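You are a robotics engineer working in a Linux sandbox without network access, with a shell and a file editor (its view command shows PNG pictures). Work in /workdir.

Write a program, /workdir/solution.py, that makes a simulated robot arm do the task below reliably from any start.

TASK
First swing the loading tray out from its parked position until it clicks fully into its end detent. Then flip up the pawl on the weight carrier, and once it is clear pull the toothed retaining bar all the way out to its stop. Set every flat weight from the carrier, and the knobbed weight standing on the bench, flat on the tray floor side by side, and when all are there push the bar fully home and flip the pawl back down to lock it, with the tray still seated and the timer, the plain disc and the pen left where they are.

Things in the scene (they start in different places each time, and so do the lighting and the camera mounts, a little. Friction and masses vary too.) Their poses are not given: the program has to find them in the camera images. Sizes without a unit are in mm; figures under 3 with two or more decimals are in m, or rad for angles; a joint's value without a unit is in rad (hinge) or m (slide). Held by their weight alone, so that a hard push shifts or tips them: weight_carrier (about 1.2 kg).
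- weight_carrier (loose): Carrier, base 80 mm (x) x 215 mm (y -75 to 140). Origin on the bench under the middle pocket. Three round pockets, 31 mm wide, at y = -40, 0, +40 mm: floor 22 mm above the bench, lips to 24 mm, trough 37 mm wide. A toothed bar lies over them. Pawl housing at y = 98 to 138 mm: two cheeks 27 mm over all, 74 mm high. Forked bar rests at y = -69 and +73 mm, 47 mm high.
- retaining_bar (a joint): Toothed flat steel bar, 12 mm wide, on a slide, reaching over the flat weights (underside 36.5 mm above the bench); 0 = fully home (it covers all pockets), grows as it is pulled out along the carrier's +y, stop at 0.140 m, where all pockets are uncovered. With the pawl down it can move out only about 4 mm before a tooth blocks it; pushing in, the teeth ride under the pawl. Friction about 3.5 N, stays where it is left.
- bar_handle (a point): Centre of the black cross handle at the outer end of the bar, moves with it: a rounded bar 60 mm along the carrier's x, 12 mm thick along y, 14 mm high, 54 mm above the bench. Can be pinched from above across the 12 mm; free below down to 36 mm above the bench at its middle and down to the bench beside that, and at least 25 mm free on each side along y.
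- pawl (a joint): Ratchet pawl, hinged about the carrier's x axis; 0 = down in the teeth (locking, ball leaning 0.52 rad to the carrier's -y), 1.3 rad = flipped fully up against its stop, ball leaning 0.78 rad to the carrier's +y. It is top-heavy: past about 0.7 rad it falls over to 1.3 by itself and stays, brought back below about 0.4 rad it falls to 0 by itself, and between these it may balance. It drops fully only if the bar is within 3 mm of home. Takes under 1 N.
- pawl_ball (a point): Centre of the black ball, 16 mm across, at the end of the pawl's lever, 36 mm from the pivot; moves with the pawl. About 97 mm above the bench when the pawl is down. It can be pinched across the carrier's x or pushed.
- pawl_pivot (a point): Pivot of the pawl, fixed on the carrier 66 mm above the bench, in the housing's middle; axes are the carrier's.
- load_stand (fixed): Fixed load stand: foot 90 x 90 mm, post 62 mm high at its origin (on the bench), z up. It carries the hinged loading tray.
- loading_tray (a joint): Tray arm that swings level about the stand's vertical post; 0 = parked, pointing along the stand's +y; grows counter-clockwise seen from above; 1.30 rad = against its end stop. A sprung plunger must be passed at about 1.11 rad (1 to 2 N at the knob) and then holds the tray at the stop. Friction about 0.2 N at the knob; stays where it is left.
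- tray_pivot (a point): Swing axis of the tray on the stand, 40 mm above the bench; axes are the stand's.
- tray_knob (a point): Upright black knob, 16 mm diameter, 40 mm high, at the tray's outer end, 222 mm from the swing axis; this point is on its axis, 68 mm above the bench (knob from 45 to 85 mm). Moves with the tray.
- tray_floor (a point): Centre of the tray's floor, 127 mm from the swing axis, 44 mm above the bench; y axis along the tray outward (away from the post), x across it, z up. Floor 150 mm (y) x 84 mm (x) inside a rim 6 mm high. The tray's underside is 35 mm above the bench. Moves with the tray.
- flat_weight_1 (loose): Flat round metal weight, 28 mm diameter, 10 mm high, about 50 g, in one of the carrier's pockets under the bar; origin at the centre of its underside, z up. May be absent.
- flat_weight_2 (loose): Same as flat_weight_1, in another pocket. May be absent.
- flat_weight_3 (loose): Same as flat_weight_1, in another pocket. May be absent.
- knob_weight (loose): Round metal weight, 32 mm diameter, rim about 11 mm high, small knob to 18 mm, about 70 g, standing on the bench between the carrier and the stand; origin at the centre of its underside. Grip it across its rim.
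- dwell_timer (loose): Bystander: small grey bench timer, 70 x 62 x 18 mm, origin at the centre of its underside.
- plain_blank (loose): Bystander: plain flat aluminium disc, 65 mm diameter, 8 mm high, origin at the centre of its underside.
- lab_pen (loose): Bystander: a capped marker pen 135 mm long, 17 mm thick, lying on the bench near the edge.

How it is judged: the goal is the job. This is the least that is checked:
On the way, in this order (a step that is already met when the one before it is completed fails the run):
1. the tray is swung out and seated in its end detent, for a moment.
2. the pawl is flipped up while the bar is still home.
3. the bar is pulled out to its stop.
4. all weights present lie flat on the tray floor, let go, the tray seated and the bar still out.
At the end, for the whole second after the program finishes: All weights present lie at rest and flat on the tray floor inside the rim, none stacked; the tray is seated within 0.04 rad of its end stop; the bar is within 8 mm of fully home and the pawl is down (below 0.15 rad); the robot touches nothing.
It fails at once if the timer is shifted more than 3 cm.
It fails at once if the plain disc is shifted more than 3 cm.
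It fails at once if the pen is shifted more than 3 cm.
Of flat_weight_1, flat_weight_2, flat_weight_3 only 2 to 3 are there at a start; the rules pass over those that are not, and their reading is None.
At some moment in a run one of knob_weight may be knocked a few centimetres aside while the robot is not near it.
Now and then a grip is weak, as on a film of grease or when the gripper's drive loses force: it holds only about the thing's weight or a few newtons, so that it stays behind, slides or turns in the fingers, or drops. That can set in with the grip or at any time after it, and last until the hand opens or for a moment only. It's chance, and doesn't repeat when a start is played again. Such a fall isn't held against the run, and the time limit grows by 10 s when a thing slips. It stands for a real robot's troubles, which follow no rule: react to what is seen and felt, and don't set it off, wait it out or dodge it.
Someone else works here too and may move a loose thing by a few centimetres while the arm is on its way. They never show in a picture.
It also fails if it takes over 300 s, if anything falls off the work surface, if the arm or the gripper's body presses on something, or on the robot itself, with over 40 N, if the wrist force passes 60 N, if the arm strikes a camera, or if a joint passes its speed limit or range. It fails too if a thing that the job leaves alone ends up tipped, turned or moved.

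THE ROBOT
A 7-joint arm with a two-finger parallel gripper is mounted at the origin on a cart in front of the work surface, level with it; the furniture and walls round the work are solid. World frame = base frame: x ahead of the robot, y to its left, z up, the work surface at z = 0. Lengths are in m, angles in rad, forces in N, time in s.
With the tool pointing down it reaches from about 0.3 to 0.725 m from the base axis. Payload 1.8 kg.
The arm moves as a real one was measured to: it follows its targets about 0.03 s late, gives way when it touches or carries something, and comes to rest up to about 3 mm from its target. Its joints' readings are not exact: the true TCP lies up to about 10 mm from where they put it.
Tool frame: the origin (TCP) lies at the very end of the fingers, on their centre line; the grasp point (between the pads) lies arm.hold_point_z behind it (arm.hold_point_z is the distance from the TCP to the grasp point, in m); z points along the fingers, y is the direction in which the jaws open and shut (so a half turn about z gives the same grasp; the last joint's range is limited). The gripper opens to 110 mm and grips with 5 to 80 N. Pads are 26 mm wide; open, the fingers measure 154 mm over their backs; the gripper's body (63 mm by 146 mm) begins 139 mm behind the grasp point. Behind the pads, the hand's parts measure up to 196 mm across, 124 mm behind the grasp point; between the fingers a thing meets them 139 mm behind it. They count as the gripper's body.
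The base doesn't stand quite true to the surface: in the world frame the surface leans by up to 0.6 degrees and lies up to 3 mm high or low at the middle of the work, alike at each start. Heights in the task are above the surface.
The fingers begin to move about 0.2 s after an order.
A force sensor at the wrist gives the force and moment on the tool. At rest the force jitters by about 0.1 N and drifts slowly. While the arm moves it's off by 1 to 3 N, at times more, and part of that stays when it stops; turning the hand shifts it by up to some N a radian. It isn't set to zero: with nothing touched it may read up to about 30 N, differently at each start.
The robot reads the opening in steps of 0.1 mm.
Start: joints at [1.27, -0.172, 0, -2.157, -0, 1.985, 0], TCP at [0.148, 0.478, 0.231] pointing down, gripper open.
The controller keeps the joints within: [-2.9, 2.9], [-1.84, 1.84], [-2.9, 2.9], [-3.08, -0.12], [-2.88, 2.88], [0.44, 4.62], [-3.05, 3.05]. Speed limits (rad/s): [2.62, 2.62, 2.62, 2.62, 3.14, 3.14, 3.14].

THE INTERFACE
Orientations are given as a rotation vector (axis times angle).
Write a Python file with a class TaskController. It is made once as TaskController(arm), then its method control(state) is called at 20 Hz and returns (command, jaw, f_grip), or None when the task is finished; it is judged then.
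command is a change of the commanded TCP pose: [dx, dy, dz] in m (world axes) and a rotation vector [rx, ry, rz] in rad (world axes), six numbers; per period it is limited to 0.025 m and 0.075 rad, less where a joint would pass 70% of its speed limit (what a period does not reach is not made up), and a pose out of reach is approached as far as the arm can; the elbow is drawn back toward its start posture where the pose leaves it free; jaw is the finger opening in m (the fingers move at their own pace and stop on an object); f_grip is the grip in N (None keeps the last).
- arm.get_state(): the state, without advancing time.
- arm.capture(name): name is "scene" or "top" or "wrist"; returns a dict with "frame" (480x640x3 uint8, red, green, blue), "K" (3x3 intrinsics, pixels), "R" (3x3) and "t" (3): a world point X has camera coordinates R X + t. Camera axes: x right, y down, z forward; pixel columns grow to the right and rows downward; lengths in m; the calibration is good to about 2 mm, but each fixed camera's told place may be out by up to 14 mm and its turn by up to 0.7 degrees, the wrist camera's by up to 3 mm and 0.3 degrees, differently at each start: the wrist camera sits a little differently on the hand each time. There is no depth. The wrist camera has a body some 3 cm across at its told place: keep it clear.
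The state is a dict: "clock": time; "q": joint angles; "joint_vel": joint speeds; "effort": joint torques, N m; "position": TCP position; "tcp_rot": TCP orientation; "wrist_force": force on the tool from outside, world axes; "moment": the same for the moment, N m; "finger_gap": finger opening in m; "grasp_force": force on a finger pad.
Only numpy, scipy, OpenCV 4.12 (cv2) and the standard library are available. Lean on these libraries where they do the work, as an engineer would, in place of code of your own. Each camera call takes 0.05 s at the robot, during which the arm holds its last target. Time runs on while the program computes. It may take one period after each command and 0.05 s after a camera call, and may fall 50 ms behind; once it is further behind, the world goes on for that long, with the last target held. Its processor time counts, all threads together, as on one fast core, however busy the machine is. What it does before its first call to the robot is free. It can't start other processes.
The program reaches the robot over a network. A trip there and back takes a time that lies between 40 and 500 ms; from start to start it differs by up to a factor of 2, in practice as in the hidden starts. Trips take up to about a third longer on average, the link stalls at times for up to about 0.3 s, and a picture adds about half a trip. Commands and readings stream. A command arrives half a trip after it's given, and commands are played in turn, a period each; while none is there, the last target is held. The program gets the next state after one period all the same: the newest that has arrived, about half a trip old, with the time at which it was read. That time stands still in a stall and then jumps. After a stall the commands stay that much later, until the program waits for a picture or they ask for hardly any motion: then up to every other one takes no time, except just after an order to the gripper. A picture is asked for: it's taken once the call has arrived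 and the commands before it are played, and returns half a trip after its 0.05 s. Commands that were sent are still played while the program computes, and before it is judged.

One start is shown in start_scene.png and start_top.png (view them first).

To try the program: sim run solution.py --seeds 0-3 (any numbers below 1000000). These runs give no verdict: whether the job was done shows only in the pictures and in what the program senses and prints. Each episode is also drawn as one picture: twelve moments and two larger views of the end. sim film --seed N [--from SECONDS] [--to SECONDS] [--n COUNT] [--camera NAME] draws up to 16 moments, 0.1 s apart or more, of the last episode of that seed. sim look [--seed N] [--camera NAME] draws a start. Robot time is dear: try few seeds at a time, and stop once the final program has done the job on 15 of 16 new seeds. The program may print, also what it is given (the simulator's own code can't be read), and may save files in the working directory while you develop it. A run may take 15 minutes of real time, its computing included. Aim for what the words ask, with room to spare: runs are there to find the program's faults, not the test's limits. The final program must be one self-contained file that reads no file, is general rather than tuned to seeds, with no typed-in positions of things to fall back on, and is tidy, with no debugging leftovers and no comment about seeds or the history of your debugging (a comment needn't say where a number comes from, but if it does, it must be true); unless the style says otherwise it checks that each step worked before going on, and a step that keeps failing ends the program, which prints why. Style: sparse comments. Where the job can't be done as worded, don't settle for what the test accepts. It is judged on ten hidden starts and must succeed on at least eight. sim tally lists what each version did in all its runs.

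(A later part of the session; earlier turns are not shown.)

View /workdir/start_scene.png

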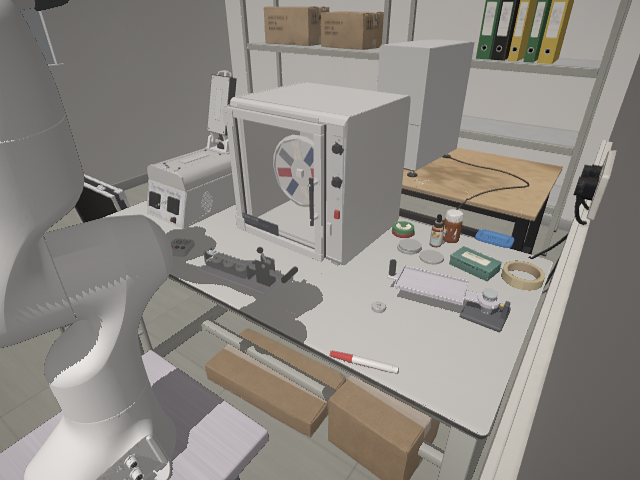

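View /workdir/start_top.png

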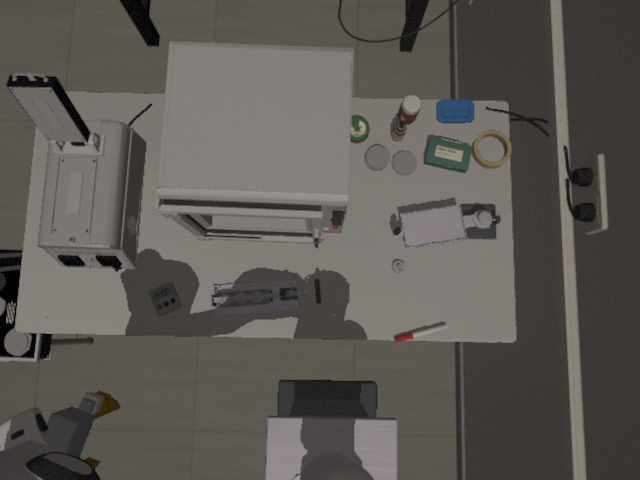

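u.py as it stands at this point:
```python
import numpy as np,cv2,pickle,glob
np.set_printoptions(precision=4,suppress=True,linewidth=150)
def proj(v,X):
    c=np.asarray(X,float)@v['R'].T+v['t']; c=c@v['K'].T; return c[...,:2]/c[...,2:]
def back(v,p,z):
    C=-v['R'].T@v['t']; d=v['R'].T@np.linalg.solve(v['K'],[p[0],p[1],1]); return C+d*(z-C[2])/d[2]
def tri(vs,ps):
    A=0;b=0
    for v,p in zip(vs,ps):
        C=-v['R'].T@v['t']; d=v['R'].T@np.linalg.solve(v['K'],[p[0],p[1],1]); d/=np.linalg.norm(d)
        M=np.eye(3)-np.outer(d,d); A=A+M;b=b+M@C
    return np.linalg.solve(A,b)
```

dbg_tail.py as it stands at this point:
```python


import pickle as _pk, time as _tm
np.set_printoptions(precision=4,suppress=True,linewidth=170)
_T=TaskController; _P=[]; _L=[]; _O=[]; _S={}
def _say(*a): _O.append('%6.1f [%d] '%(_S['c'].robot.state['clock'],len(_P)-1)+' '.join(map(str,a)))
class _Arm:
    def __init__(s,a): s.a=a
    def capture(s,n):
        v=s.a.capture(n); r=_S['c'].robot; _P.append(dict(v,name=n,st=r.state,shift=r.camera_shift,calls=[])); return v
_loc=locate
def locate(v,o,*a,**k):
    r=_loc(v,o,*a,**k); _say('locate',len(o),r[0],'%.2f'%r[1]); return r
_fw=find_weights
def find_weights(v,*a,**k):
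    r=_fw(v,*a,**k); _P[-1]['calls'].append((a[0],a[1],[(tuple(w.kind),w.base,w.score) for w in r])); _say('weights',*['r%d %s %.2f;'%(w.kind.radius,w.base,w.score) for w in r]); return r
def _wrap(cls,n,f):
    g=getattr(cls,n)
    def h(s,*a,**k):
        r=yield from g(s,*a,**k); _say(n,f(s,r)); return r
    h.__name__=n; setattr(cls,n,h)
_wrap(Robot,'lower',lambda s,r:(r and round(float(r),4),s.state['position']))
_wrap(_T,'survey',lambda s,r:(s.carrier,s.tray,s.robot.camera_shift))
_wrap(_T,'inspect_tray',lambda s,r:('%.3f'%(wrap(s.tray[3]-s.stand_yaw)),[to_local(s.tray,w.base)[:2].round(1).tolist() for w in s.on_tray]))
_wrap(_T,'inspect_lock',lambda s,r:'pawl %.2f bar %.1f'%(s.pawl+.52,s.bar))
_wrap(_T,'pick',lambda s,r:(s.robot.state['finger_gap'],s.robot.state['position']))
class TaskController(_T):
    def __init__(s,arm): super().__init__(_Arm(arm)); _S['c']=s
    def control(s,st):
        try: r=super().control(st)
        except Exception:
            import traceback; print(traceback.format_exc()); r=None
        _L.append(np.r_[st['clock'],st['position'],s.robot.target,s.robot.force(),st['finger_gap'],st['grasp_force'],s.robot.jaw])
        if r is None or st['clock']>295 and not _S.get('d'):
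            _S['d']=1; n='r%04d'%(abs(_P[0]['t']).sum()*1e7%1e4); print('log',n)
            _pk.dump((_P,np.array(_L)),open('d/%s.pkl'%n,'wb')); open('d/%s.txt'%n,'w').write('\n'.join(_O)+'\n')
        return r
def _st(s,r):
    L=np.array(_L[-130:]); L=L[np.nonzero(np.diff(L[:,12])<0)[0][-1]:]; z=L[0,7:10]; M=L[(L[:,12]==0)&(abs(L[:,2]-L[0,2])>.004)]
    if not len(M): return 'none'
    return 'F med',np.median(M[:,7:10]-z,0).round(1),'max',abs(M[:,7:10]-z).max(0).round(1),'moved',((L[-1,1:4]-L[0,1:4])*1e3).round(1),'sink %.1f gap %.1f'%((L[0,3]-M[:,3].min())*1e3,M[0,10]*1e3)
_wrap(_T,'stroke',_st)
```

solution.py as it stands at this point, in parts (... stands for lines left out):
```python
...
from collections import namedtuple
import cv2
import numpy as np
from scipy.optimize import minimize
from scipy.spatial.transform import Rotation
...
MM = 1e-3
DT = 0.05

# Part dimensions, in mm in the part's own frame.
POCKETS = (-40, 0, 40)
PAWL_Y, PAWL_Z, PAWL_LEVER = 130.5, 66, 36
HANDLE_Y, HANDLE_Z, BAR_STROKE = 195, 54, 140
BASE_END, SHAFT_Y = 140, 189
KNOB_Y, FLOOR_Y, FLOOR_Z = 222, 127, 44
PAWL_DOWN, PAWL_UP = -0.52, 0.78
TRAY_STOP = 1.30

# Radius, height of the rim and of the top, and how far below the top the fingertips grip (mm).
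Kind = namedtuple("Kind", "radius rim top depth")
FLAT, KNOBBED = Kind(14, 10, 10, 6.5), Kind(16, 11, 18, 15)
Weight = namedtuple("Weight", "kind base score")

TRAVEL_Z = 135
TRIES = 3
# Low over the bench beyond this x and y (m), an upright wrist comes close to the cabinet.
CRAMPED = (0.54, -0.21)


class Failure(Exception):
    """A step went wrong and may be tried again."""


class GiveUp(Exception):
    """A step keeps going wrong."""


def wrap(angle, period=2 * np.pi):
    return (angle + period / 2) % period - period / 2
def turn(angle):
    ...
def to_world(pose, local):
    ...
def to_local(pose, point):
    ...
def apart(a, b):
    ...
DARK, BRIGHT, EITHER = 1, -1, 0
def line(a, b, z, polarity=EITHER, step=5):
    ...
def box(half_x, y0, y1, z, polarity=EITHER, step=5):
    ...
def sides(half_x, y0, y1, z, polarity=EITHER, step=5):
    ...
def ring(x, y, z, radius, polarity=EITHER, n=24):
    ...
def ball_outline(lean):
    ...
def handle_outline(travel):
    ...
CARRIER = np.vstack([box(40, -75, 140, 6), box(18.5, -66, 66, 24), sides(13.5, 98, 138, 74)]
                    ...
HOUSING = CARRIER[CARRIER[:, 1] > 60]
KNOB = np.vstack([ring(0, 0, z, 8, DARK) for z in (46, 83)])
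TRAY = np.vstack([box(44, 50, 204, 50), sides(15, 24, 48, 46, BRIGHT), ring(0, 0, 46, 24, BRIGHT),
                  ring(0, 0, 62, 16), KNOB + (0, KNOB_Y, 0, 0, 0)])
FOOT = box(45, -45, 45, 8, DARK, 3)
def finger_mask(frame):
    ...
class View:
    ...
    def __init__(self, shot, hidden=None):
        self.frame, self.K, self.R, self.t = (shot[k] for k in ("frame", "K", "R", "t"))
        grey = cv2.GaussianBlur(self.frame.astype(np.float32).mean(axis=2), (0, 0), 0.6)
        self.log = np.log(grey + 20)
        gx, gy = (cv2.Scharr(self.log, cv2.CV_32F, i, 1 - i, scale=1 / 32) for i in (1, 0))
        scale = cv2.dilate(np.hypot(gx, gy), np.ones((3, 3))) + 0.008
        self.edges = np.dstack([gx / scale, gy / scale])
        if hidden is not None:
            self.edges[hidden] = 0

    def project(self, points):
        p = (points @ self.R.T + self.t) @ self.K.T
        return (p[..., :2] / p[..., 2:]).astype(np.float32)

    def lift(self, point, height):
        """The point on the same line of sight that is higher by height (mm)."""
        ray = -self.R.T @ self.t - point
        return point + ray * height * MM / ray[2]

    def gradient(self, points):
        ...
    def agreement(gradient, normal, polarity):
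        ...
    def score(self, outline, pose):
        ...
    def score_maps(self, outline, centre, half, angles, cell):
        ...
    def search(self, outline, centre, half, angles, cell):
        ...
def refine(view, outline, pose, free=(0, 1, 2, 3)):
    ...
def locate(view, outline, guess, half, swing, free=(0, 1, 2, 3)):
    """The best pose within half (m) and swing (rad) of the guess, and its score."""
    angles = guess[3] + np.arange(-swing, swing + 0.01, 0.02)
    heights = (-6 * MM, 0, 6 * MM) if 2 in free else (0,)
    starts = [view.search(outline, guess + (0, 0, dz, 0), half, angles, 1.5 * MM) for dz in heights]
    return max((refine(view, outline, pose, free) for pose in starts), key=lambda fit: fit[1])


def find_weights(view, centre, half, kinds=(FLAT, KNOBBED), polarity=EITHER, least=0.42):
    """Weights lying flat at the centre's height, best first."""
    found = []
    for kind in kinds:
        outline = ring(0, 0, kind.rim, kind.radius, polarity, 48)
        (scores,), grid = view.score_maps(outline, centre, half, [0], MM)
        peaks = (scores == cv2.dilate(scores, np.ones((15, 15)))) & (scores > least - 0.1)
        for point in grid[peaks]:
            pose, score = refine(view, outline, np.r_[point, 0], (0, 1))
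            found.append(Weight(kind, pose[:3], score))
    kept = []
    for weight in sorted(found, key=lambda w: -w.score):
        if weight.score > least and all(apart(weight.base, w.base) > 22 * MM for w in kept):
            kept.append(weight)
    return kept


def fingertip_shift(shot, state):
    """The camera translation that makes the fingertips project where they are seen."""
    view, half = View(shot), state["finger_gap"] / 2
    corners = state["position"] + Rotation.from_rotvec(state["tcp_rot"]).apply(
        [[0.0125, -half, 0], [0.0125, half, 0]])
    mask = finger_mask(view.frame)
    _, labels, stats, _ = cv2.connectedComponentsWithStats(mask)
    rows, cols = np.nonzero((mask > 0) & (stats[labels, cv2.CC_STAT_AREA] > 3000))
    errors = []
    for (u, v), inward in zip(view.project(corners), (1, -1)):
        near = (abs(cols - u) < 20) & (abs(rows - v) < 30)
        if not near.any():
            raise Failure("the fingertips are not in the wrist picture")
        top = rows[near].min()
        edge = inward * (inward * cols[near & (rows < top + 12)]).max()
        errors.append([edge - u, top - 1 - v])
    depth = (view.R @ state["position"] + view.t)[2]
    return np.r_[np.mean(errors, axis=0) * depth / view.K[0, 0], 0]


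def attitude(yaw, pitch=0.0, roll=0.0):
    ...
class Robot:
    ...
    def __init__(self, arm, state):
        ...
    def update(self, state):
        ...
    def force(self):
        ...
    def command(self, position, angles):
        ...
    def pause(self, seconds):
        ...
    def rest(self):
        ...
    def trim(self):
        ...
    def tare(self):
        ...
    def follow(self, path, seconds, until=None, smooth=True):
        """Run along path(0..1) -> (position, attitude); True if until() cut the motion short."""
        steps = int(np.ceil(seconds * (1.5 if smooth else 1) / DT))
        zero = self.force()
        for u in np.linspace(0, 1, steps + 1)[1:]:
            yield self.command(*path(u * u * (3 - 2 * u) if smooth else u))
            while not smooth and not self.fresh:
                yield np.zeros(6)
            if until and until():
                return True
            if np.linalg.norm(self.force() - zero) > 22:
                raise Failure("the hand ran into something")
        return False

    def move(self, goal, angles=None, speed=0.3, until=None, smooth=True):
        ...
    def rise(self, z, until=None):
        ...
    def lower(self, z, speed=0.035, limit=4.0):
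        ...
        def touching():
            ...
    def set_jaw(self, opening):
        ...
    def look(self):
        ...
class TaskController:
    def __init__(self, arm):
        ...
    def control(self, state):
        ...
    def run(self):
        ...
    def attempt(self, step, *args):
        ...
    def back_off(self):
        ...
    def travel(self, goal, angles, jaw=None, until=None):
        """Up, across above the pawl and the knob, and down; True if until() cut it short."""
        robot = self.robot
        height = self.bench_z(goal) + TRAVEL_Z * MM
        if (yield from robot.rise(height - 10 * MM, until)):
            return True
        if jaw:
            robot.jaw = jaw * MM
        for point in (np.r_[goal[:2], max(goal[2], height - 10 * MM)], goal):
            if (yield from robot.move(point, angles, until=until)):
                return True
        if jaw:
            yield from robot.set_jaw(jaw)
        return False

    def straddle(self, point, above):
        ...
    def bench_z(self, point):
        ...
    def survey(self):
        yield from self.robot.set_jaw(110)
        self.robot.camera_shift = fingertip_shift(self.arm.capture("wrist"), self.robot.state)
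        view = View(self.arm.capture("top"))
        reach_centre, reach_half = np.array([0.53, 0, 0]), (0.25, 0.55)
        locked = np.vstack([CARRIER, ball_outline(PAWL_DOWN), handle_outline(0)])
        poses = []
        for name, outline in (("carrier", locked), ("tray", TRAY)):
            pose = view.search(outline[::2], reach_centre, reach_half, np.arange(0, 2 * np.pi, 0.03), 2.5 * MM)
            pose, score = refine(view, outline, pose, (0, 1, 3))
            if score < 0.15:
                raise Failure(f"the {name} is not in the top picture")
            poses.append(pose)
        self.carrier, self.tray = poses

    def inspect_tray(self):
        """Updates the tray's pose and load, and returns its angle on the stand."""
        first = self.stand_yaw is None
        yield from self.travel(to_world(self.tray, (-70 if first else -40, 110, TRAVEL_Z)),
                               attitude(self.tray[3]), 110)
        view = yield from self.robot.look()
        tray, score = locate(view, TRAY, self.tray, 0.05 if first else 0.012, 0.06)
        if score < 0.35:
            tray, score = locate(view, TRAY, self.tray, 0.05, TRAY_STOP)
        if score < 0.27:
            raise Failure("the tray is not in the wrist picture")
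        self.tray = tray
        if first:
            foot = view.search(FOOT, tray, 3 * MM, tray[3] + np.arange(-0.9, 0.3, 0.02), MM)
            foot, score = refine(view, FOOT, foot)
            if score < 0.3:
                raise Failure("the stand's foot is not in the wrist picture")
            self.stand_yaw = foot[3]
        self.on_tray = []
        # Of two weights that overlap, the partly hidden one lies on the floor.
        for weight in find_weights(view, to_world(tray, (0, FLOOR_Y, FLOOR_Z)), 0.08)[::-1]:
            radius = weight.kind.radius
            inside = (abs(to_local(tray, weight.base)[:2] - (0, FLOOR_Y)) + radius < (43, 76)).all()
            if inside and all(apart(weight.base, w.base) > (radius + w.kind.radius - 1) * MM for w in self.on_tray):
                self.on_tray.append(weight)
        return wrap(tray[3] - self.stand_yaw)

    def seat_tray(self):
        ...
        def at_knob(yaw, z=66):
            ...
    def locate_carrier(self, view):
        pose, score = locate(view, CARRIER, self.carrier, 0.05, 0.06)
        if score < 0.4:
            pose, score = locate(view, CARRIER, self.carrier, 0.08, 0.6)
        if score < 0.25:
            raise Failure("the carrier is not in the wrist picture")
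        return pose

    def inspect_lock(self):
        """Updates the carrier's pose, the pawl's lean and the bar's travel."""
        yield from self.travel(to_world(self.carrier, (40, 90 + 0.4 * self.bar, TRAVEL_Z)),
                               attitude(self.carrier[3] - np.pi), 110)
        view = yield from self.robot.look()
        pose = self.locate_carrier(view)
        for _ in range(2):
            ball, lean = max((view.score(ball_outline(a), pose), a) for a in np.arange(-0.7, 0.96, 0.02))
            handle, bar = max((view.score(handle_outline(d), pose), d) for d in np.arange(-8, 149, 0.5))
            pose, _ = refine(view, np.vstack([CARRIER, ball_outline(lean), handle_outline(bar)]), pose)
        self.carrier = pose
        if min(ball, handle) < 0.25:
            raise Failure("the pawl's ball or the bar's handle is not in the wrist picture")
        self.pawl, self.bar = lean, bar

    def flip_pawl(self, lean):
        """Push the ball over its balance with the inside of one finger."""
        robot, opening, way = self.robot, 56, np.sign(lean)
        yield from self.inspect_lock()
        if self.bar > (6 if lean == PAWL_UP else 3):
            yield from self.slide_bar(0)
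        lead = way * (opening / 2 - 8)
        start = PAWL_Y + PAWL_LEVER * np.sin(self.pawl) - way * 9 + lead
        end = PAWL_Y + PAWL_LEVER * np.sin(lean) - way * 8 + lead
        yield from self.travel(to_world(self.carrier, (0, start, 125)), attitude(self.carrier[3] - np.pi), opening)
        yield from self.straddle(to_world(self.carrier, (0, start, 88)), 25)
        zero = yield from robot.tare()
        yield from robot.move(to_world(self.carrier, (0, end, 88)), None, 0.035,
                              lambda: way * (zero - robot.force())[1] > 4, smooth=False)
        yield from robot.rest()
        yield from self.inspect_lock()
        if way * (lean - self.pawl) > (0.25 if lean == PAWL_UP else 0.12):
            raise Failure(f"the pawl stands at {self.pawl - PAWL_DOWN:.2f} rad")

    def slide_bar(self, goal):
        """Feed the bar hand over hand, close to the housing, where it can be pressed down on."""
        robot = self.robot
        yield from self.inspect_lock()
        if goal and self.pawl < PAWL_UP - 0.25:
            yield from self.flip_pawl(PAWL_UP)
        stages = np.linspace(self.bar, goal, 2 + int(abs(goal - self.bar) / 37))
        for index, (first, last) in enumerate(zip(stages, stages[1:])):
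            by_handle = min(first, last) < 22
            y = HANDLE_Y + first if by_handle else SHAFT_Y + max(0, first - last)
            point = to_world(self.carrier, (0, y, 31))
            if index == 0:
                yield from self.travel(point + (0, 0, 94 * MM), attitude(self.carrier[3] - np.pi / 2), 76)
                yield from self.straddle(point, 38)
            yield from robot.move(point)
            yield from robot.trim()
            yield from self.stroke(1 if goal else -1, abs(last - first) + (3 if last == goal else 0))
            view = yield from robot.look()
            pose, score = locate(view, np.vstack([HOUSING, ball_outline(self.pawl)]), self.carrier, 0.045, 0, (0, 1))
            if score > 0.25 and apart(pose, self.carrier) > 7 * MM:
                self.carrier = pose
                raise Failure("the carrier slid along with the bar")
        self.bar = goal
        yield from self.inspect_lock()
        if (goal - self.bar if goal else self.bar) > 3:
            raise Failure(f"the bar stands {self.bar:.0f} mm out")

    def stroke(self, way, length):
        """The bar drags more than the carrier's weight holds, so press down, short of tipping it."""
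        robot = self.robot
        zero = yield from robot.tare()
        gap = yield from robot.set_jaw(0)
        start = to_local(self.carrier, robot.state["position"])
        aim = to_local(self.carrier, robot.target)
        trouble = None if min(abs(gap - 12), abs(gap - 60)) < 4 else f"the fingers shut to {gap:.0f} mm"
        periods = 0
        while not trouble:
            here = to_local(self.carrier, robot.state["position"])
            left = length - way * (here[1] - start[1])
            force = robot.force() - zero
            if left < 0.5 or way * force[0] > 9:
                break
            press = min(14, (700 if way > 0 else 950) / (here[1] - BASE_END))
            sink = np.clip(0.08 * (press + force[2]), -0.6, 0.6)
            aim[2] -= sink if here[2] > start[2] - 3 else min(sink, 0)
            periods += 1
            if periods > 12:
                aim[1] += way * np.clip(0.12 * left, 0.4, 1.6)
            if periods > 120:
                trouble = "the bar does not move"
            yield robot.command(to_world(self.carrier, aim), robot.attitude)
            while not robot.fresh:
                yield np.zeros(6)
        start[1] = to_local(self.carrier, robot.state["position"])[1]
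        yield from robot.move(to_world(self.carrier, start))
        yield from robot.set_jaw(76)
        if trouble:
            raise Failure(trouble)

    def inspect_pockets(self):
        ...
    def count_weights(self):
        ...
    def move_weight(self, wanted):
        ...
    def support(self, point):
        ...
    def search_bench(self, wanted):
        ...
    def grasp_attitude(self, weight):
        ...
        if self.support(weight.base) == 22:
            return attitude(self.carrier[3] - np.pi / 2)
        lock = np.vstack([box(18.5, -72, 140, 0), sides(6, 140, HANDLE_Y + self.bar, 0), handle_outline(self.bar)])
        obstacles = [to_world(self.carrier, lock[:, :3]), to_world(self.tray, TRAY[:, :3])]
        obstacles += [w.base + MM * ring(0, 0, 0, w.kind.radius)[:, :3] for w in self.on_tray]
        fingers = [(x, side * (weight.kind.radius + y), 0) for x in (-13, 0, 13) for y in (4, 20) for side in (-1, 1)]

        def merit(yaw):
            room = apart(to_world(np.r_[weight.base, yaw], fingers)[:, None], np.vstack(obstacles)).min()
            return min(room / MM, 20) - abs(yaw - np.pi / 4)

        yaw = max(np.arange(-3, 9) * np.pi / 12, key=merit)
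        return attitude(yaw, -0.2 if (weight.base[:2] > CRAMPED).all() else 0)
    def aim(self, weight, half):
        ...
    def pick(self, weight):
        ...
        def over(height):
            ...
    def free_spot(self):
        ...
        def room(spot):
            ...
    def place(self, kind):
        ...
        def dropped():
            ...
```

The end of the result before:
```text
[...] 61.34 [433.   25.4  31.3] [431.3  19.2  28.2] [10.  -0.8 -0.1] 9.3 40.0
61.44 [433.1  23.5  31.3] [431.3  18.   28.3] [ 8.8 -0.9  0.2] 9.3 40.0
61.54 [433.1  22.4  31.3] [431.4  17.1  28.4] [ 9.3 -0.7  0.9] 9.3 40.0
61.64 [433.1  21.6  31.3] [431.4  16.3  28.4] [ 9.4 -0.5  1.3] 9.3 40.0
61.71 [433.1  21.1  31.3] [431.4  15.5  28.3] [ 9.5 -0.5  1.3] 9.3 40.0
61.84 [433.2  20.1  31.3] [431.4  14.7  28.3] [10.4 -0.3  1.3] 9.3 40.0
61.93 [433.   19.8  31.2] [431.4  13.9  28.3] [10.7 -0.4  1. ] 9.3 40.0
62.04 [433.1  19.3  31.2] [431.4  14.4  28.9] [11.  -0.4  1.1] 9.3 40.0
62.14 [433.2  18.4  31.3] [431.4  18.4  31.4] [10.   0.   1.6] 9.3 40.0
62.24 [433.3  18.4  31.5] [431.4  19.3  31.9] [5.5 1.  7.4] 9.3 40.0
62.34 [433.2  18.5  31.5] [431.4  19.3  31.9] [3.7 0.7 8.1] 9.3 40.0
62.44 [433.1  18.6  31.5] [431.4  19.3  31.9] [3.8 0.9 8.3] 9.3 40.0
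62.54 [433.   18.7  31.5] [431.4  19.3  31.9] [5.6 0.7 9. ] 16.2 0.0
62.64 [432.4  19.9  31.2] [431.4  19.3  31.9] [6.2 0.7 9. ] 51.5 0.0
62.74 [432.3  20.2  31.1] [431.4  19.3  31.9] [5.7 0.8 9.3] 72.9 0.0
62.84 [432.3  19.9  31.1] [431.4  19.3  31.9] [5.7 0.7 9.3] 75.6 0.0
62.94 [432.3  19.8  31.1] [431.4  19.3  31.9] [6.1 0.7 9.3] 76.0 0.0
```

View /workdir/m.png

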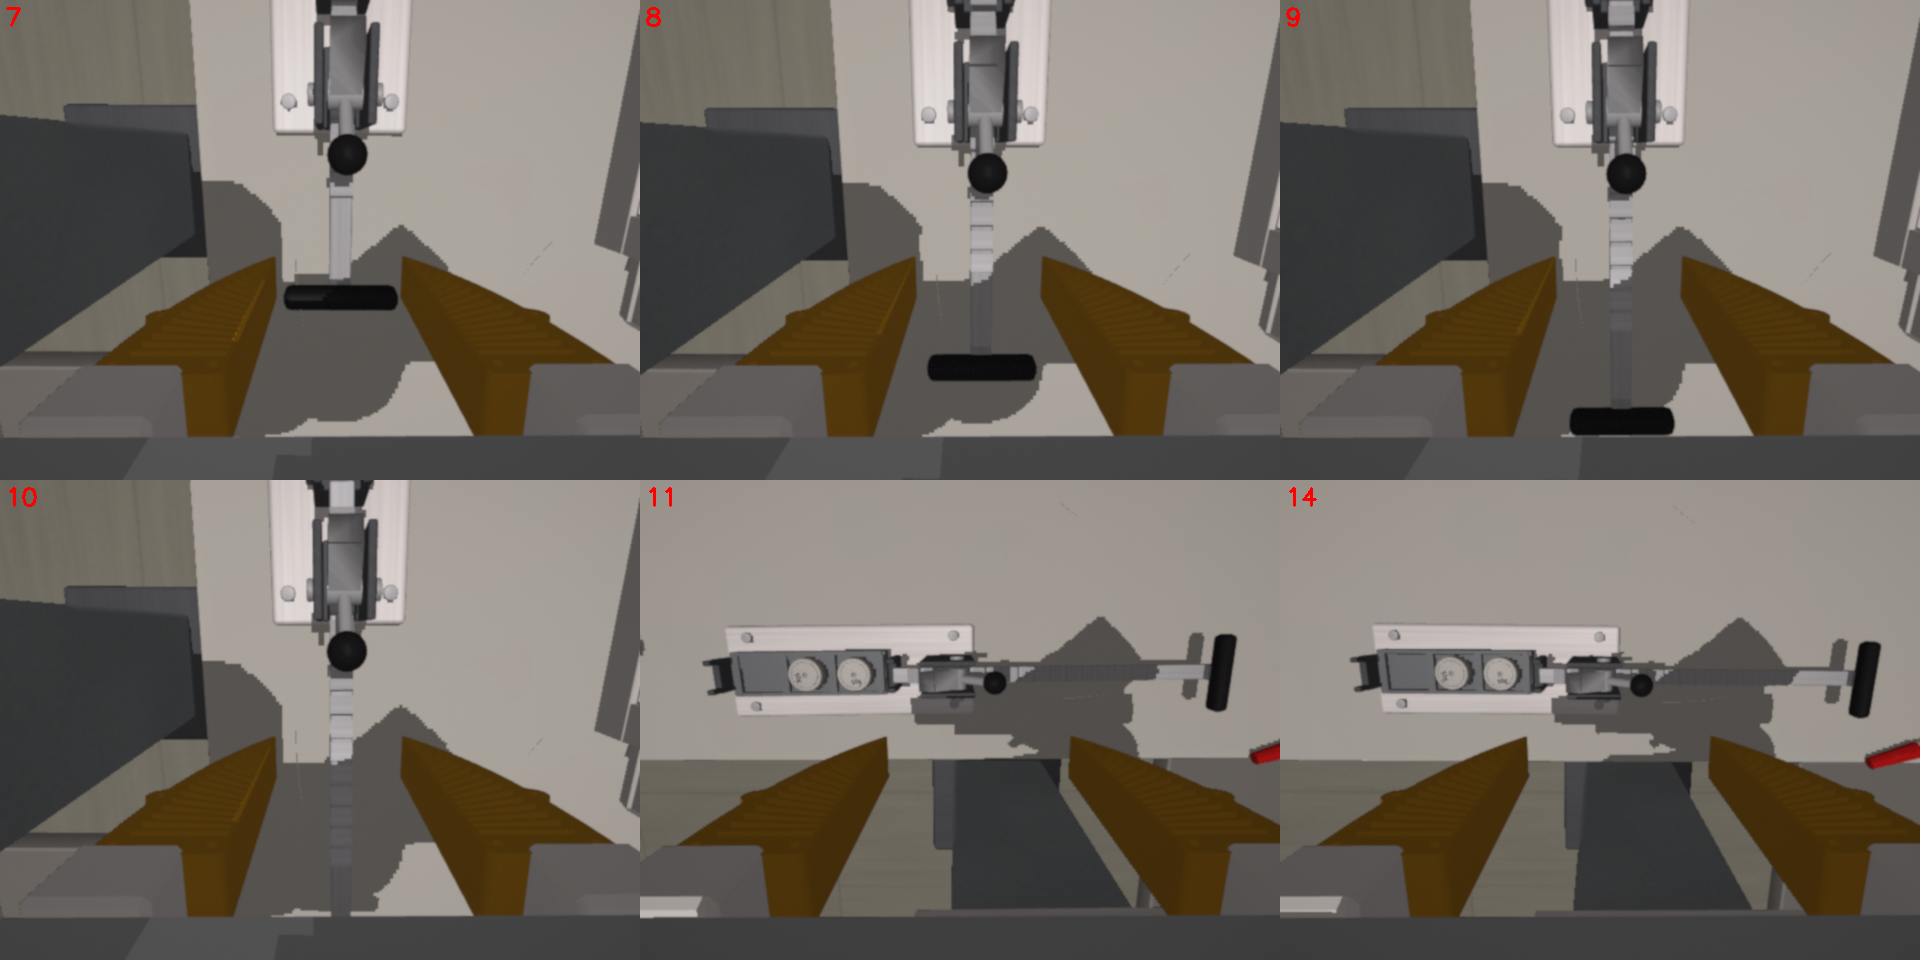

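```bash
cd /workdir; python3 - <<'E'
s=open('solution.py').read()
a=s.index("    def inspect_lock(");b=s.index("    def flip_pawl(")
s=s[:a]+'''    def inspect_lock(self):
        """Updates the carrier's pose, the pawl's lean and the bar's travel."""
        angles = attitude(self.carrier[3] - np.pi)
        yield from self.travel(to_world(self.carrier, (40, 110, TRAVEL_Z)), angles, 110)
        view = yield from self.robot.look()
        self.carrier = self.locate_carrier(view)
        score, lean = max((view.score(ball_outline(a), self.carrier), a) for a in np.arange(-0.7, 1.0, 0.02))
        if score < 0.25:
            raise Failure("the pawl's ball is not in the wrist picture")
        self.pawl, self.bar = lean, bar_travel(view, self.carrier)
        if self.bar > 2:
            yield from self.travel(to_world(self.carrier, (40, HANDLE_Y + self.bar, TRAVEL_Z)), angles)
            self.bar = bar_travel((yield from self.robot.look()), self.carrier)

'''+s[b:]
s=s.replace('''def fingertip_shift''','''def bar_travel(view, carrier):
    """Where along the slide the black handle's two ends are, in mm."""
    travel, x = np.meshgrid(np.arange(-25, BAR_STROKE + 30, 0.25), (-24, -21, -18, 18, 21, 24))
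    points = to_world(carrier, np.dstack([x, HANDLE_Y + travel, np.full(x.shape, HANDLE_Z)]))
    profile = cv2.remap(view.log, view.project(points), None, cv2.INTER_LINEAR,
                        borderMode=cv2.BORDER_REPLICATE).mean(axis=0)
    dark = travel[0, profile < profile.min() + 0.4]
    if not 7 < np.ptp(dark) < 28:
        raise Failure("the bar's handle is not in the wrist picture")
    return dark.mean()


def fingertip_shift''')
s=s.replace('''            yield from robot.move(point)
            yield from robot.trim()
''','''            yield from robot.move(point)
''')
s=s.replace('''            press = min(14, (700 if way > 0 else 950) / (here[1] - BASE_END))
            sink = np.clip(0.08 * (press + force[2]), -0.6, 0.6)
            aim[2] -= sink if here[2] > start[2] - 3 else min(sink, 0)''','''            tipping = here[2] < start[2] - 2
            aim[2] -= np.clip(0.06 * (14 + force[2]), -0.6, -0.1 if tipping else 0.6)''')
s=s.replace("BASE_END, SHAFT_Y = 140, 189","SHAFT_Y = 189").replace("zero) > 22","zero) > 28").replace("abs(gap - 60)) < 4","abs(gap - 60)) < 6").replace("left < 0.5 or","left < 1 or")
s=s.replace('''        start[1] = to_local''','''        yield from robot.pause(0.2)
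        start[1] = to_local''')
s=s.replace("if goal else self.bar) > 3:","if goal else self.bar) > (4 if goal else 3):")
open('solution.py','w').write(s)
E
python3 - <<'E'
from u import *
from solution import *
P,L=pickle.load(open('d/r6931.pkl','rb'))
for i,c in((4,[0.4309,0.2452,0.0004,3.1453]),(6,[0.4309,0.2456,0.0007,3.1441]),(11,[0.429,0.245,0.0009,3.1517])):
    print(bar_travel(View(dict(P[i],t=P[i]['t']+P[i]['shift'])),np.array(c)))
E
cat solution.py dbg_tail.py > dbg.py; time sim run dbg.py --seeds 1; cat $(ls -t d/r*.txt|head -1)
```

```text
0.375
0.375
142.625
seed 1: stopped at 26.42 s: the arm or the gripper's body pressed on something with over 40 N (gripper body/arm wrist3 on exposure_cabinet_c3) (26.42 s, 3.14 s of it while the program computed)
  peaks (forces smoothed over 0.04 s; joint_speed as a share of its limit): {'wrist_N': 62.12, 'joint_speed': 0.45}
  printed:
    25 s, flip_pawl: the hand ran into something
    26 s, flip_pawl: the hand ran into something
seed 1 drawn, picture: /workdir/pics/film_6_1.png
1 run
   0.1 [1] survey (array([0.4363, 0.2436, 0.    , 3.1334]), array([ 0.6858, -0.3408,  0.    ,  0.2389]), array([0.0007, 0.0017, 0.    ]))
   8.2 [2] locate 204 [ 0.6888 -0.3382  0.0058  0.2451] 0.61
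   8.2 [2] weights
   8.2 [2] inspect_tray ('0.189', [])
  13.9 [2] lower (None, array([ 0.6349, -0.1228,  0.0764]))
  23.0 [3] locate 204 [ 0.6877 -0.3385  0.006   1.3582] 0.62
  23.0 [3] weights
  23.0 [3] inspect_tray ('1.302', [])
  26.9 [4] locate 232 [0.4309 0.2452 0.0004 3.1453] 0.62
  26.9 [4] inspect_lock pawl -0.02 bar 0.5
  30.7 [4] lower (None, array([0.4303, 0.1221, 0.0997]))
  34.8 [5] locate 232 [0.4309 0.2452 0.0008 3.1437] 0.63
  34.8 [5] inspect_lock pawl 1.30 bar 0.0
  35.7 [6] locate 232 [0.4309 0.2456 0.0007 3.1441] 0.64
  35.7 [6] inspect_lock pawl 1.32 bar 0.5
  41.1 [6] lower (None, array([0.4304, 0.05  , 0.0351]))
  45.8 [6] stroke ('F med', array([ 3.5, -2.5, -9.4]), 'max', array([ 5.2,  4.3, 14.9]), 'moved', array([  0.8, -33.7,  -0.2]), 'sink 0.7 gap 57.1')
  46.1 [7] locate 113 [0.4332 0.2455 0.0008 3.1436] 0.52
  51.8 [7] stroke ('F med', array([ 3.9, -0.9, -9.9]), 'max', array([ 5.1,  3.2, 15.8]), 'moved', array([  1.2, -33.7,  -0.7]), 'sink 0.7 gap 9.2')
  52.0 [8] locate 113 [0.4327 0.2448 0.0008 3.1436] 0.56
  57.2 [8] stroke ('F med', array([ 3.1, -1.8, -9.5]), 'max', array([ 3.8,  4.2, 14.8]), 'moved', array([  1.1, -33.8,  -0.6]), 'sink 0.7 gap 9.2')
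  57.5 [9] locate 113 [0.4321 0.2445 0.0008 3.1436] 0.56
  62.9 [9] stroke ('F med', array([ 3.4, -1.8, -9.5]), 'max', array([ 4.9,  3.9, 15.2]), 'moved', array([  1. , -37. ,  -0.7]), 'sink 0.7 gap 9.3')
  63.2 [10] locate 113 [0.4324 0.2425 0.0008 3.1436] 0.55
  66.4 [11] locate 232 [0.429  0.245  0.0009 3.1517] 0.62
  66.4 [11] inspect_lock pawl 1.36 bar 120.0
  68.2 [12] locate 232 [0.4291 0.2439 0.0023 3.1517] 0.61
  68.2 [12] inspect_lock pawl 1.30 bar 117.0
  73.2 [12] lower (None, array([0.4306, 0.055 , 0.0359]))
  77.7 [12] stroke ('F med', array([  5.7,  -0. , -12.8]), 'max', array([ 6.8,  0.8, 13.4]), 'moved', array([  1.6, -25.6,   0. ]), 'sink 0.6 gap 9.3')
  78.0 [13] locate 113 [0.4328 0.2149 0.0019 3.152 ] 0.56
  81.8 [14] locate 232 [0.4322 0.2178 0.0013 3.1414] 0.61
  81.8 [14] inspect_lock pawl 1.32 bar 118.0
  87.5 [14] lower (None, array([0.4313, 0.0288, 0.0352]))
  91.9 [14] stroke ('F med', array([  5.4,  -0.3, -11.4]), 'max', array([ 6.4,  1.2, 13.6]), 'moved', array([  1.1, -24.1,  -0.1]), 'sink 0.5 gap 9.3')
  92.4 [15] locate 113 [0.4357 0.1898 0.0012 3.1413] 0.62

real	0m31.088s
user	0m0.028s
sys	0m0.008s
```

View /workdir/pics/film_6_1.png

```bash
cd /workdir; mkdir -p tops; for i in 1 2 3 4 5 6; do cp pics/look_$i.png tops/$((i-1)).png; done; cp start_top.png tops/99.png
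for s in $(seq 6 29); do cp $(sim look --seed $s --camera top | awk '{print $2}') tops/$s.png; done
cat > t.py <<'E'
from u import *
from solution import *
from multiprocessing import Pool
o=pickle.load(open(glob.glob('d/p0*')[0],'rb'))['top']
def f(i):
    view=View(dict(o,frame=cv2.imread('tops/%d.png'%i)[...,::-1].copy()));r=[]
    for outline in (np.vstack([CARRIER, ball_outline(PAWL_DOWN), handle_outline(0)]),TRAY):
        pose = view.search(outline[::2], np.array([0.53, 0, 0]), (0.25, 0.55), np.arange(0, 2 * np.pi, 0.03), 2.5 * MM)
        p,s=refine(view, outline, pose, (0, 1, 3)); r+=[p,round(s,2)]
    return i,*r
for r in Pool(4).map(f,list(range(30))+[99]): print(*r)
E
python3 t.py
```

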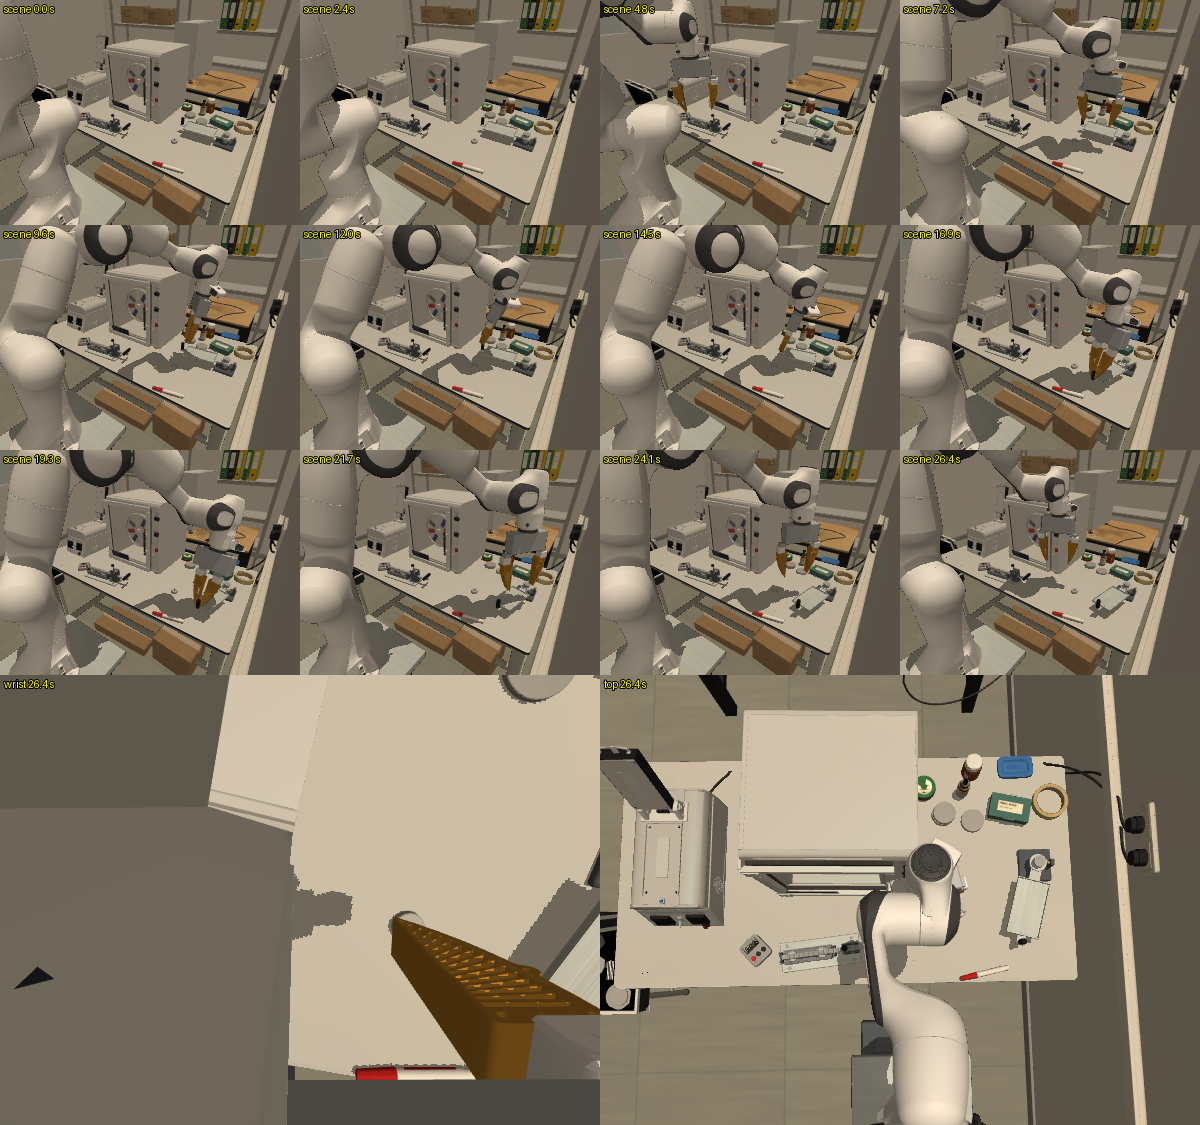

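```text
0 [0.4363 0.2438 0.     3.1345] 0.62 [ 0.6859 -0.3406  0.      0.239 ] 0.48
1 [0.4499 0.2994 0.     3.2685] 0.48 [ 0.6992 -0.3318  0.      0.1116] 0.51
2 [0.4344 0.2529 0.     3.2075] 0.44 [ 0.7065 -0.3255  0.      0.161 ] 0.44
3 [0.4309 0.246  0.     3.2172] 0.48 [ 0.6743 -0.3399  0.      0.1436] 0.41
4 [0.6171 0.2077 0.     3.1352] 0.47 [ 0.6761 -0.3334  0.      0.0877] 0.57
5 [0.4464 0.2821 0.     3.1921] 0.46 [ 0.6628 -0.3358  0.      6.2674] 0.53
6 [0.4559 0.2692 0.     3.1653] 0.45 [ 0.707  -0.3288  0.      0.1458] 0.53
7 [0.4513 0.309  0.     3.1797] 0.59 [ 0.6931 -0.3048  0.      0.2442] 0.53
8 [0.6416 0.2822 0.     3.1452] 0.42 [ 0.7013 -0.3303  0.      0.1907] 0.49
9 [0.657 0.2   0.    3.108] 0.42 [ 0.6896 -0.3384  0.      0.0991] 0.54
10 [0.4579 0.2712 0.     3.1792] 0.48 [ 0.6958 -0.3229  0.      0.1634] 0.35
11 [0.4068 0.2657 0.     3.1358] 0.54 [ 0.6425 -0.3303  0.      0.1306] 0.52
12 [0.4386 0.3028 0.     3.1418] 0.48 [ 0.6621 -0.3375  0.      6.2358] 0.48
13 [0.4653 0.2768 0.     3.1871] 0.56 [ 0.689  -0.3334  0.      6.2403] 0.48
14 [0.4305 0.2575 0.     3.2677] 0.46 [ 0.6872 -0.3377  0.      0.2374] 0.41
15 [0.4416 0.2782 0.     3.1578] 0.46 [ 0.69   -0.3605  0.      6.2861] 0.62
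16 [0.4478 0.2572 0.     3.1878] 0.49 [ 0.6956 -0.3584  0.      0.268 ] 0.55
17 [0.4575 0.245  0.     3.2006] 0.47 [ 0.6915 -0.3481  0.      0.1825] 0.49
18 [0.4387 0.266  0.     3.1613] 0.49 [ 0.7059 -0.343   0.      0.0626] 0.46
19 [0.4311 0.2911 0.     3.1787] 0.49 [0.6293 0.3071 0.     3.137 ] 0.38
20 [0.6402 0.2268 0.     3.1188] 0.41 [ 0.6877 -0.3359  0.      0.2613] 0.53
21 [0.4373 0.2888 0.     3.1281] 0.54 [ 0.6602 -0.3078  0.      0.0537] 0.48
22 [0.6269 0.2682 0.     3.0937] 0.42 [ 0.6573 -0.3231  0.      0.088 ] 0.45
23 [0.4605 0.297  0.     3.1402] 0.48 [ 0.6856 -0.305   0.      0.0912] 0.42
24 [0.4429 0.2528 0.     3.2003] 0.4 [ 0.6973 -0.3506  0.      6.2615] 0.62
25 [0.4402 0.2583 0.     3.167 ] 0.51 [ 0.6583 -0.3336  0.      0.0675] 0.48
26 [0.4363 0.2608 0.     3.2235] 0.45 [ 0.6923 -0.3302  0.      0.0809] 0.48
27 [0.4644 0.2772 0.     3.1599] 0.51 [ 0.7046 -0.31    0.      6.2899] 0.53
28 [0.4458 0.3047 0.     3.1687] 0.49 [ 0.6718 -0.3236  0.      0.2991] 0.54
29 [0.4076 0.2653 0.     3.1808] 0.5 [ 0.6475 -0.357   0.      0.0017] 0.59
99 [0.6304 0.1429 0.     6.2246] 0.42 [ 0.6378 -0.3568  0.      0.152 ] 0.51
```

```bash
cd /workdir; python3 - <<'E'
s=open('solution.py').read()
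s=s.replace('''def find_weights''','''def find_by_black_part(view, outline, part, lengths):
    """The pose of an outline anywhere in reach whose black part (mm) has about the given length."""
    black = cv2.morphologyEx(view.log, cv2.MORPH_BLACKHAT, np.ones((15, 15)))
    contours = [c for level in (0.4, 0.7) for c in
                cv2.findContours(np.uint8(black > level), cv2.RETR_LIST, cv2.CHAIN_APPROX_NONE)[0]]
    centred = outline - (part[0], part[1], 0, 0, 0)
    fits, tried = [(None, 0)], []
    for contour in contours:
        rim = view.backproject(contour[:, 0], part[2] * MM)
        centre, size, _ = cv2.minAreaRect(np.float32(rim[:, :2] / MM))
        centre = np.r_[centre, 0] * MM
        if (lengths[0] < max(size) < lengths[1] and 5 < min(size) < 30 and centre[0] > 0.3
                and np.linalg.norm(centre) < 0.78 and all(apart(centre, c) > 4 * MM for c in tried)):
            tried.append(centre)
            pose = view.search(centred[::3], centre, 0.012, np.arange(0, 2 * np.pi, 0.025), 2 * MM)
            pose, score = refine(view, centred, pose, (0, 1, 3))
            fits.append((np.r_[to_world(pose, (-part[0], -part[1], 0)), pose[3]], score))
    return max(fits, key=lambda fit: fit[1])


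def find_weights''',1)
s=s.replace('''    def lift(self''','''    def backproject(self, pixels, z):
        rays = np.c_[pixels, np.ones(len(pixels))] @ np.linalg.inv(self.K @ self.R).T
        return self.eye + rays * (z - self.eye[2]) / rays[:, 2:]

    def lift(self''').replace("ray = -self.R.T @ self.t - point","ray = self.eye - point").replace('''        grey = cv2''','''        self.eye = -self.R.T @ self.t
        grey = cv2''')
a=s.index("        reach_centre, reach_half");b=s.index("    def inspect_tray(")
s=s[:a]+'''        self.carrier, carrier_score = find_by_black_part(view, LOCKED_CARRIER, (0, HANDLE_Y, HANDLE_Z), (45, 95))
        self.tray, tray_score = find_by_black_part(view, TRAY, (0, KNOB_Y, 65), (8, 50))
        if min(carrier_score, tray_score) < 0.25:
            raise Failure("the carrier or the tray is not in the top picture")

'''+s[b:]
s=s.replace("HOUSING = ","LOCKED_CARRIER = np.vstack([CARRIER, ball_outline(PAWL_DOWN), handle_outline(0)])\nHOUSING = ",1)
a=s.index("# Low over");b=s.index("\n\n\nclass Failure")
s=s[:a]+'''# Keep-out zone for the fixed cabinet: everything beyond this x and y (m).
CABINET = np.array([0.565, -0.025])'''+s[b:]
s=s.replace('''        for point in (np.r_[goal[:2], max(goal[2], height - 10 * MM)], goal):
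''','''        route = [np.r_[goal[:2], max(goal[2], height)], goal]
        corner = CABINET - (0.125, 0.09)
        right, left = sorted((robot.target, goal), key=lambda p: p[1])
        crossing = np.interp(corner[1], (right[1], left[1]), (right[0], left[0]))
        if right[1] < corner[1] < left[1] - 0.06 and crossing > corner[0]:
            route.insert(0, np.r_[corner, height])
        for point in route:
''').replace("self.bench_z(goal) + TRAVEL_Z * MM","self.bench_z(goal) + (TRAVEL_Z - 10) * MM").replace("robot.rise(height - 10 * MM, until)","robot.rise(height, until)")
a=s.index("        def merit(yaw)");b=s.index("    def aim(")
s=s[:a].rstrip('\n')+'''
        pitch = -0.2 if (weight.base[:2] > CABINET - (0.09, 0.19)).all() else 0
        hand = [(x + z * pitch, y, z) for x, y, z in ((32, 80, 145), (32, -80, 145), (-32, -80, 145), (92, 0, 220))]

        def room(yaw):
            pose = np.r_[weight.base, yaw]
            at_fingers = apart(to_world(pose, fingers)[:, None], np.vstack(obstacles)).min()
            at_cabinet = (CABINET - to_world(pose, hand)[:, :2]).max(axis=1).min()
            return min(at_fingers, at_cabinet, 0.02) / MM

        yaw = max(np.arange(-3, 9) * np.pi / 12, key=lambda a: room(a) - abs(a - np.pi / 4))
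        if room(yaw) < 0:
            raise GiveUp("a weight lies too close to the cabinet")
        return attitude(yaw, pitch)

'''+s[b:]
open('solution.py','w').write(s)
d=open('dbg_tail.py').read()
d=d.replace("if r is None or st['clock']>295 and not _S.get('d'):","""if _P and len(_O)!=_S.get('n'):
            _S['n']=len(_O); open('d/r%04d.txt'%(abs(_P[0]['t']).sum()*1e7%1e4),'w').write('\\n'.join(_O)+'\\n')
        if r is None or st['clock']>295 and not _S.get('d'):""")
open('dbg_tail.py','w').write(d)
E
cat > t.py <<'E'
from u import *
src=open('solution.py').read().replace("return max(fits, key=lambda fit: fit[1])","return sorted(fits,key=lambda f:-f[1])")
exec(src)
from multiprocessing import Pool
o=pickle.load(open(glob.glob('d/p0*')[0],'rb'))['top']
def f(i):
    view=View(dict(o,frame=cv2.imread('tops/%d.png'%i)[...,::-1].copy()));r=[]
    for F in (find_by_black_part(view, LOCKED_CARRIER, (0, HANDLE_Y, HANDLE_Z), (45, 95)),find_by_black_part(view, TRAY, (0, KNOB_Y, 65), (8, 50))):
        r+=[F[0][0],'%.2f %.2f n%d'%(F[0][1],F[min(1,len(F)-1)][1],len(F)-1)]
    return i,*r
for r in Pool(4).map(f,list(range(30))+[99]): print(*r)
P,L=pickle.load(open('d/p1.pkl','rb'));print('door handle',tri([P[8],P[9]],[(497,45),(306,250)]), back(P[8],(200,42),0.002),back(P[8],(440,50),0.002))
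E
python3 t.py
```

```text
0 [0.4363 0.2437 0.     3.1335] 0.62 0.29 n5 [ 0.6858 -0.3407  0.      0.239 ] 0.48 0.32 n14
1 [0.45   0.2992 0.     3.268 ] 0.48 0.46 n2 [ 0.6993 -0.3318  0.      0.1127] 0.51 0.24 n11
2 [0.4344 0.2528 0.     3.207 ] 0.44 0.34 n4 [ 0.7065 -0.3255  0.      0.1599] 0.44 0.44 n19
3 [0.429  0.2457 0.     3.2269] 0.48 0.34 n5 [ 0.6779 -0.3453  0.      0.1219] 0.44 0.44 n14
4 [0.4275 0.2739 0.     3.1763] 0.44 0.43 n5 [ 0.6761 -0.3334  0.      0.0876] 0.57 0.32 n14
5 [0.4464 0.282  0.     3.1927] 0.46 0.37 n7 [ 0.6634 -0.3352  0.     -0.001 ] 0.53 0.43 n18
6 [0.456  0.2694 0.     3.1649] 0.45 0.19 n2 [ 0.707  -0.3288  0.      0.1461] 0.53 0.26 n9
7 [0.4513 0.3091 0.     3.1806] 0.59 0.26 n5 [ 0.6932 -0.3048  0.      0.2451] 0.52 0.34 n17
8 [0.6416 0.2313 0.     0.0032] 0.40 0.39 n6 [ 0.6984 -0.3253  0.      0.2169] 0.42 0.29 n14
9 [0.4557 0.244  0.     3.225 ] 0.44 0.21 n4 [ 0.6895 -0.3385  0.      0.0984] 0.54 0.35 n13
10 [0.458  0.2712 0.     3.1789] 0.48 0.16 n2 [ 0.6928 -0.3221  0.      0.185 ] 0.33 0.31 n12
11 [0.4068 0.2656 0.     3.1364] 0.54 0.33 n4 [ 0.6426 -0.3302  0.      0.1309] 0.52 0.29 n14
12 [0.4386 0.3028 0.     3.1416] 0.48 0.23 n5 [ 0.6618 -0.3375  0.      6.2346] 0.48 0.31 n14
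13 [0.4655 0.2769 0.     3.1854] 0.56 0.25 n3 [ 0.6894 -0.3332  0.      6.243 ] 0.47 0.32 n17
14 [0.4304 0.2576 0.     3.2678] 0.46 0.20 n3 [ 0.6853 -0.3387  0.      0.2242] 0.42 0.31 n12
15 [0.4455 0.2782 0.     3.1545] 0.49 0.29 n4 [ 0.6901 -0.3605  0.      0.0033] 0.62 0.39 n10
16 [0.4479 0.2572 0.     3.1865] 0.49 0.26 n5 [ 0.6956 -0.3584  0.      0.2683] 0.55 0.39 n13
17 [0.4592 0.245  0.     3.2036] 0.47 0.23 n5 [ 0.6914 -0.348   0.      0.1823] 0.49 0.26 n9
18 [0.4386 0.2663 0.     3.1616] 0.49 0.29 n3 [ 0.7061 -0.343   0.      0.0646] 0.46 0.33 n13
19 [0.4313 0.2912 0.     3.1789] 0.49 0.23 n4 [ 0.6744 -0.3211  0.      0.2207] 0.39 0.29 n13
20 [0.4278 0.2769 0.     3.2288] 0.40 0.40 n6 [ 0.6875 -0.336   0.      0.2608] 0.53 0.34 n11
21 [0.4373 0.2888 0.     3.1275] 0.54 0.47 n4 [ 0.66   -0.308   0.      0.0526] 0.48 0.27 n13
22 [0.424  0.2514 0.     3.2037] 0.45 0.42 n5 [ 0.6573 -0.323   0.      0.0889] 0.45 0.29 n16
23 [0.4606 0.2971 0.     3.1399] 0.48 0.19 n2 [ 0.6856 -0.3051  0.      0.09  ] 0.42 0.33 n16
24 [0.4429 0.2528 0.     3.1994] 0.40 0.40 n7 [ 0.6972 -0.3507  0.      6.2615] 0.62 0.62 n18
25 [0.4402 0.2584 0.     3.1677] 0.51 0.10 n2 [ 0.6582 -0.3338  0.      0.0671] 0.48 0.25 n5
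26 [0.4363 0.2608 0.     3.2233] 0.45 0.22 n3 [ 0.6923 -0.3302  0.      0.0808] 0.48 0.34 n13
27 [0.4646 0.2763 0.     3.1542] 0.50 0.15 n3 [ 0.7043 -0.3101  0.      0.0028] 0.53 0.34 n14
28 [0.4456 0.3048 0.     3.1706] 0.49 0.19 n3 [ 0.6718 -0.3236  0.      0.2991] 0.54 0.34 n13
29 [0.4075 0.2652 0.     3.1811] 0.50 0.31 n4 [ 0.6476 -0.357   0.      0.002 ] 0.59 0.59 n14
99 [0.6313 0.16   0.     6.2257] 0.39 0.38 n4 [ 0.6378 -0.3569  0.      0.1519] 0.51 0.51 n10
door handle [0.5512 0.0359 0.0747] [0.5946 0.2282 0.002 ] [0.5886 0.032  0.002 ]
```

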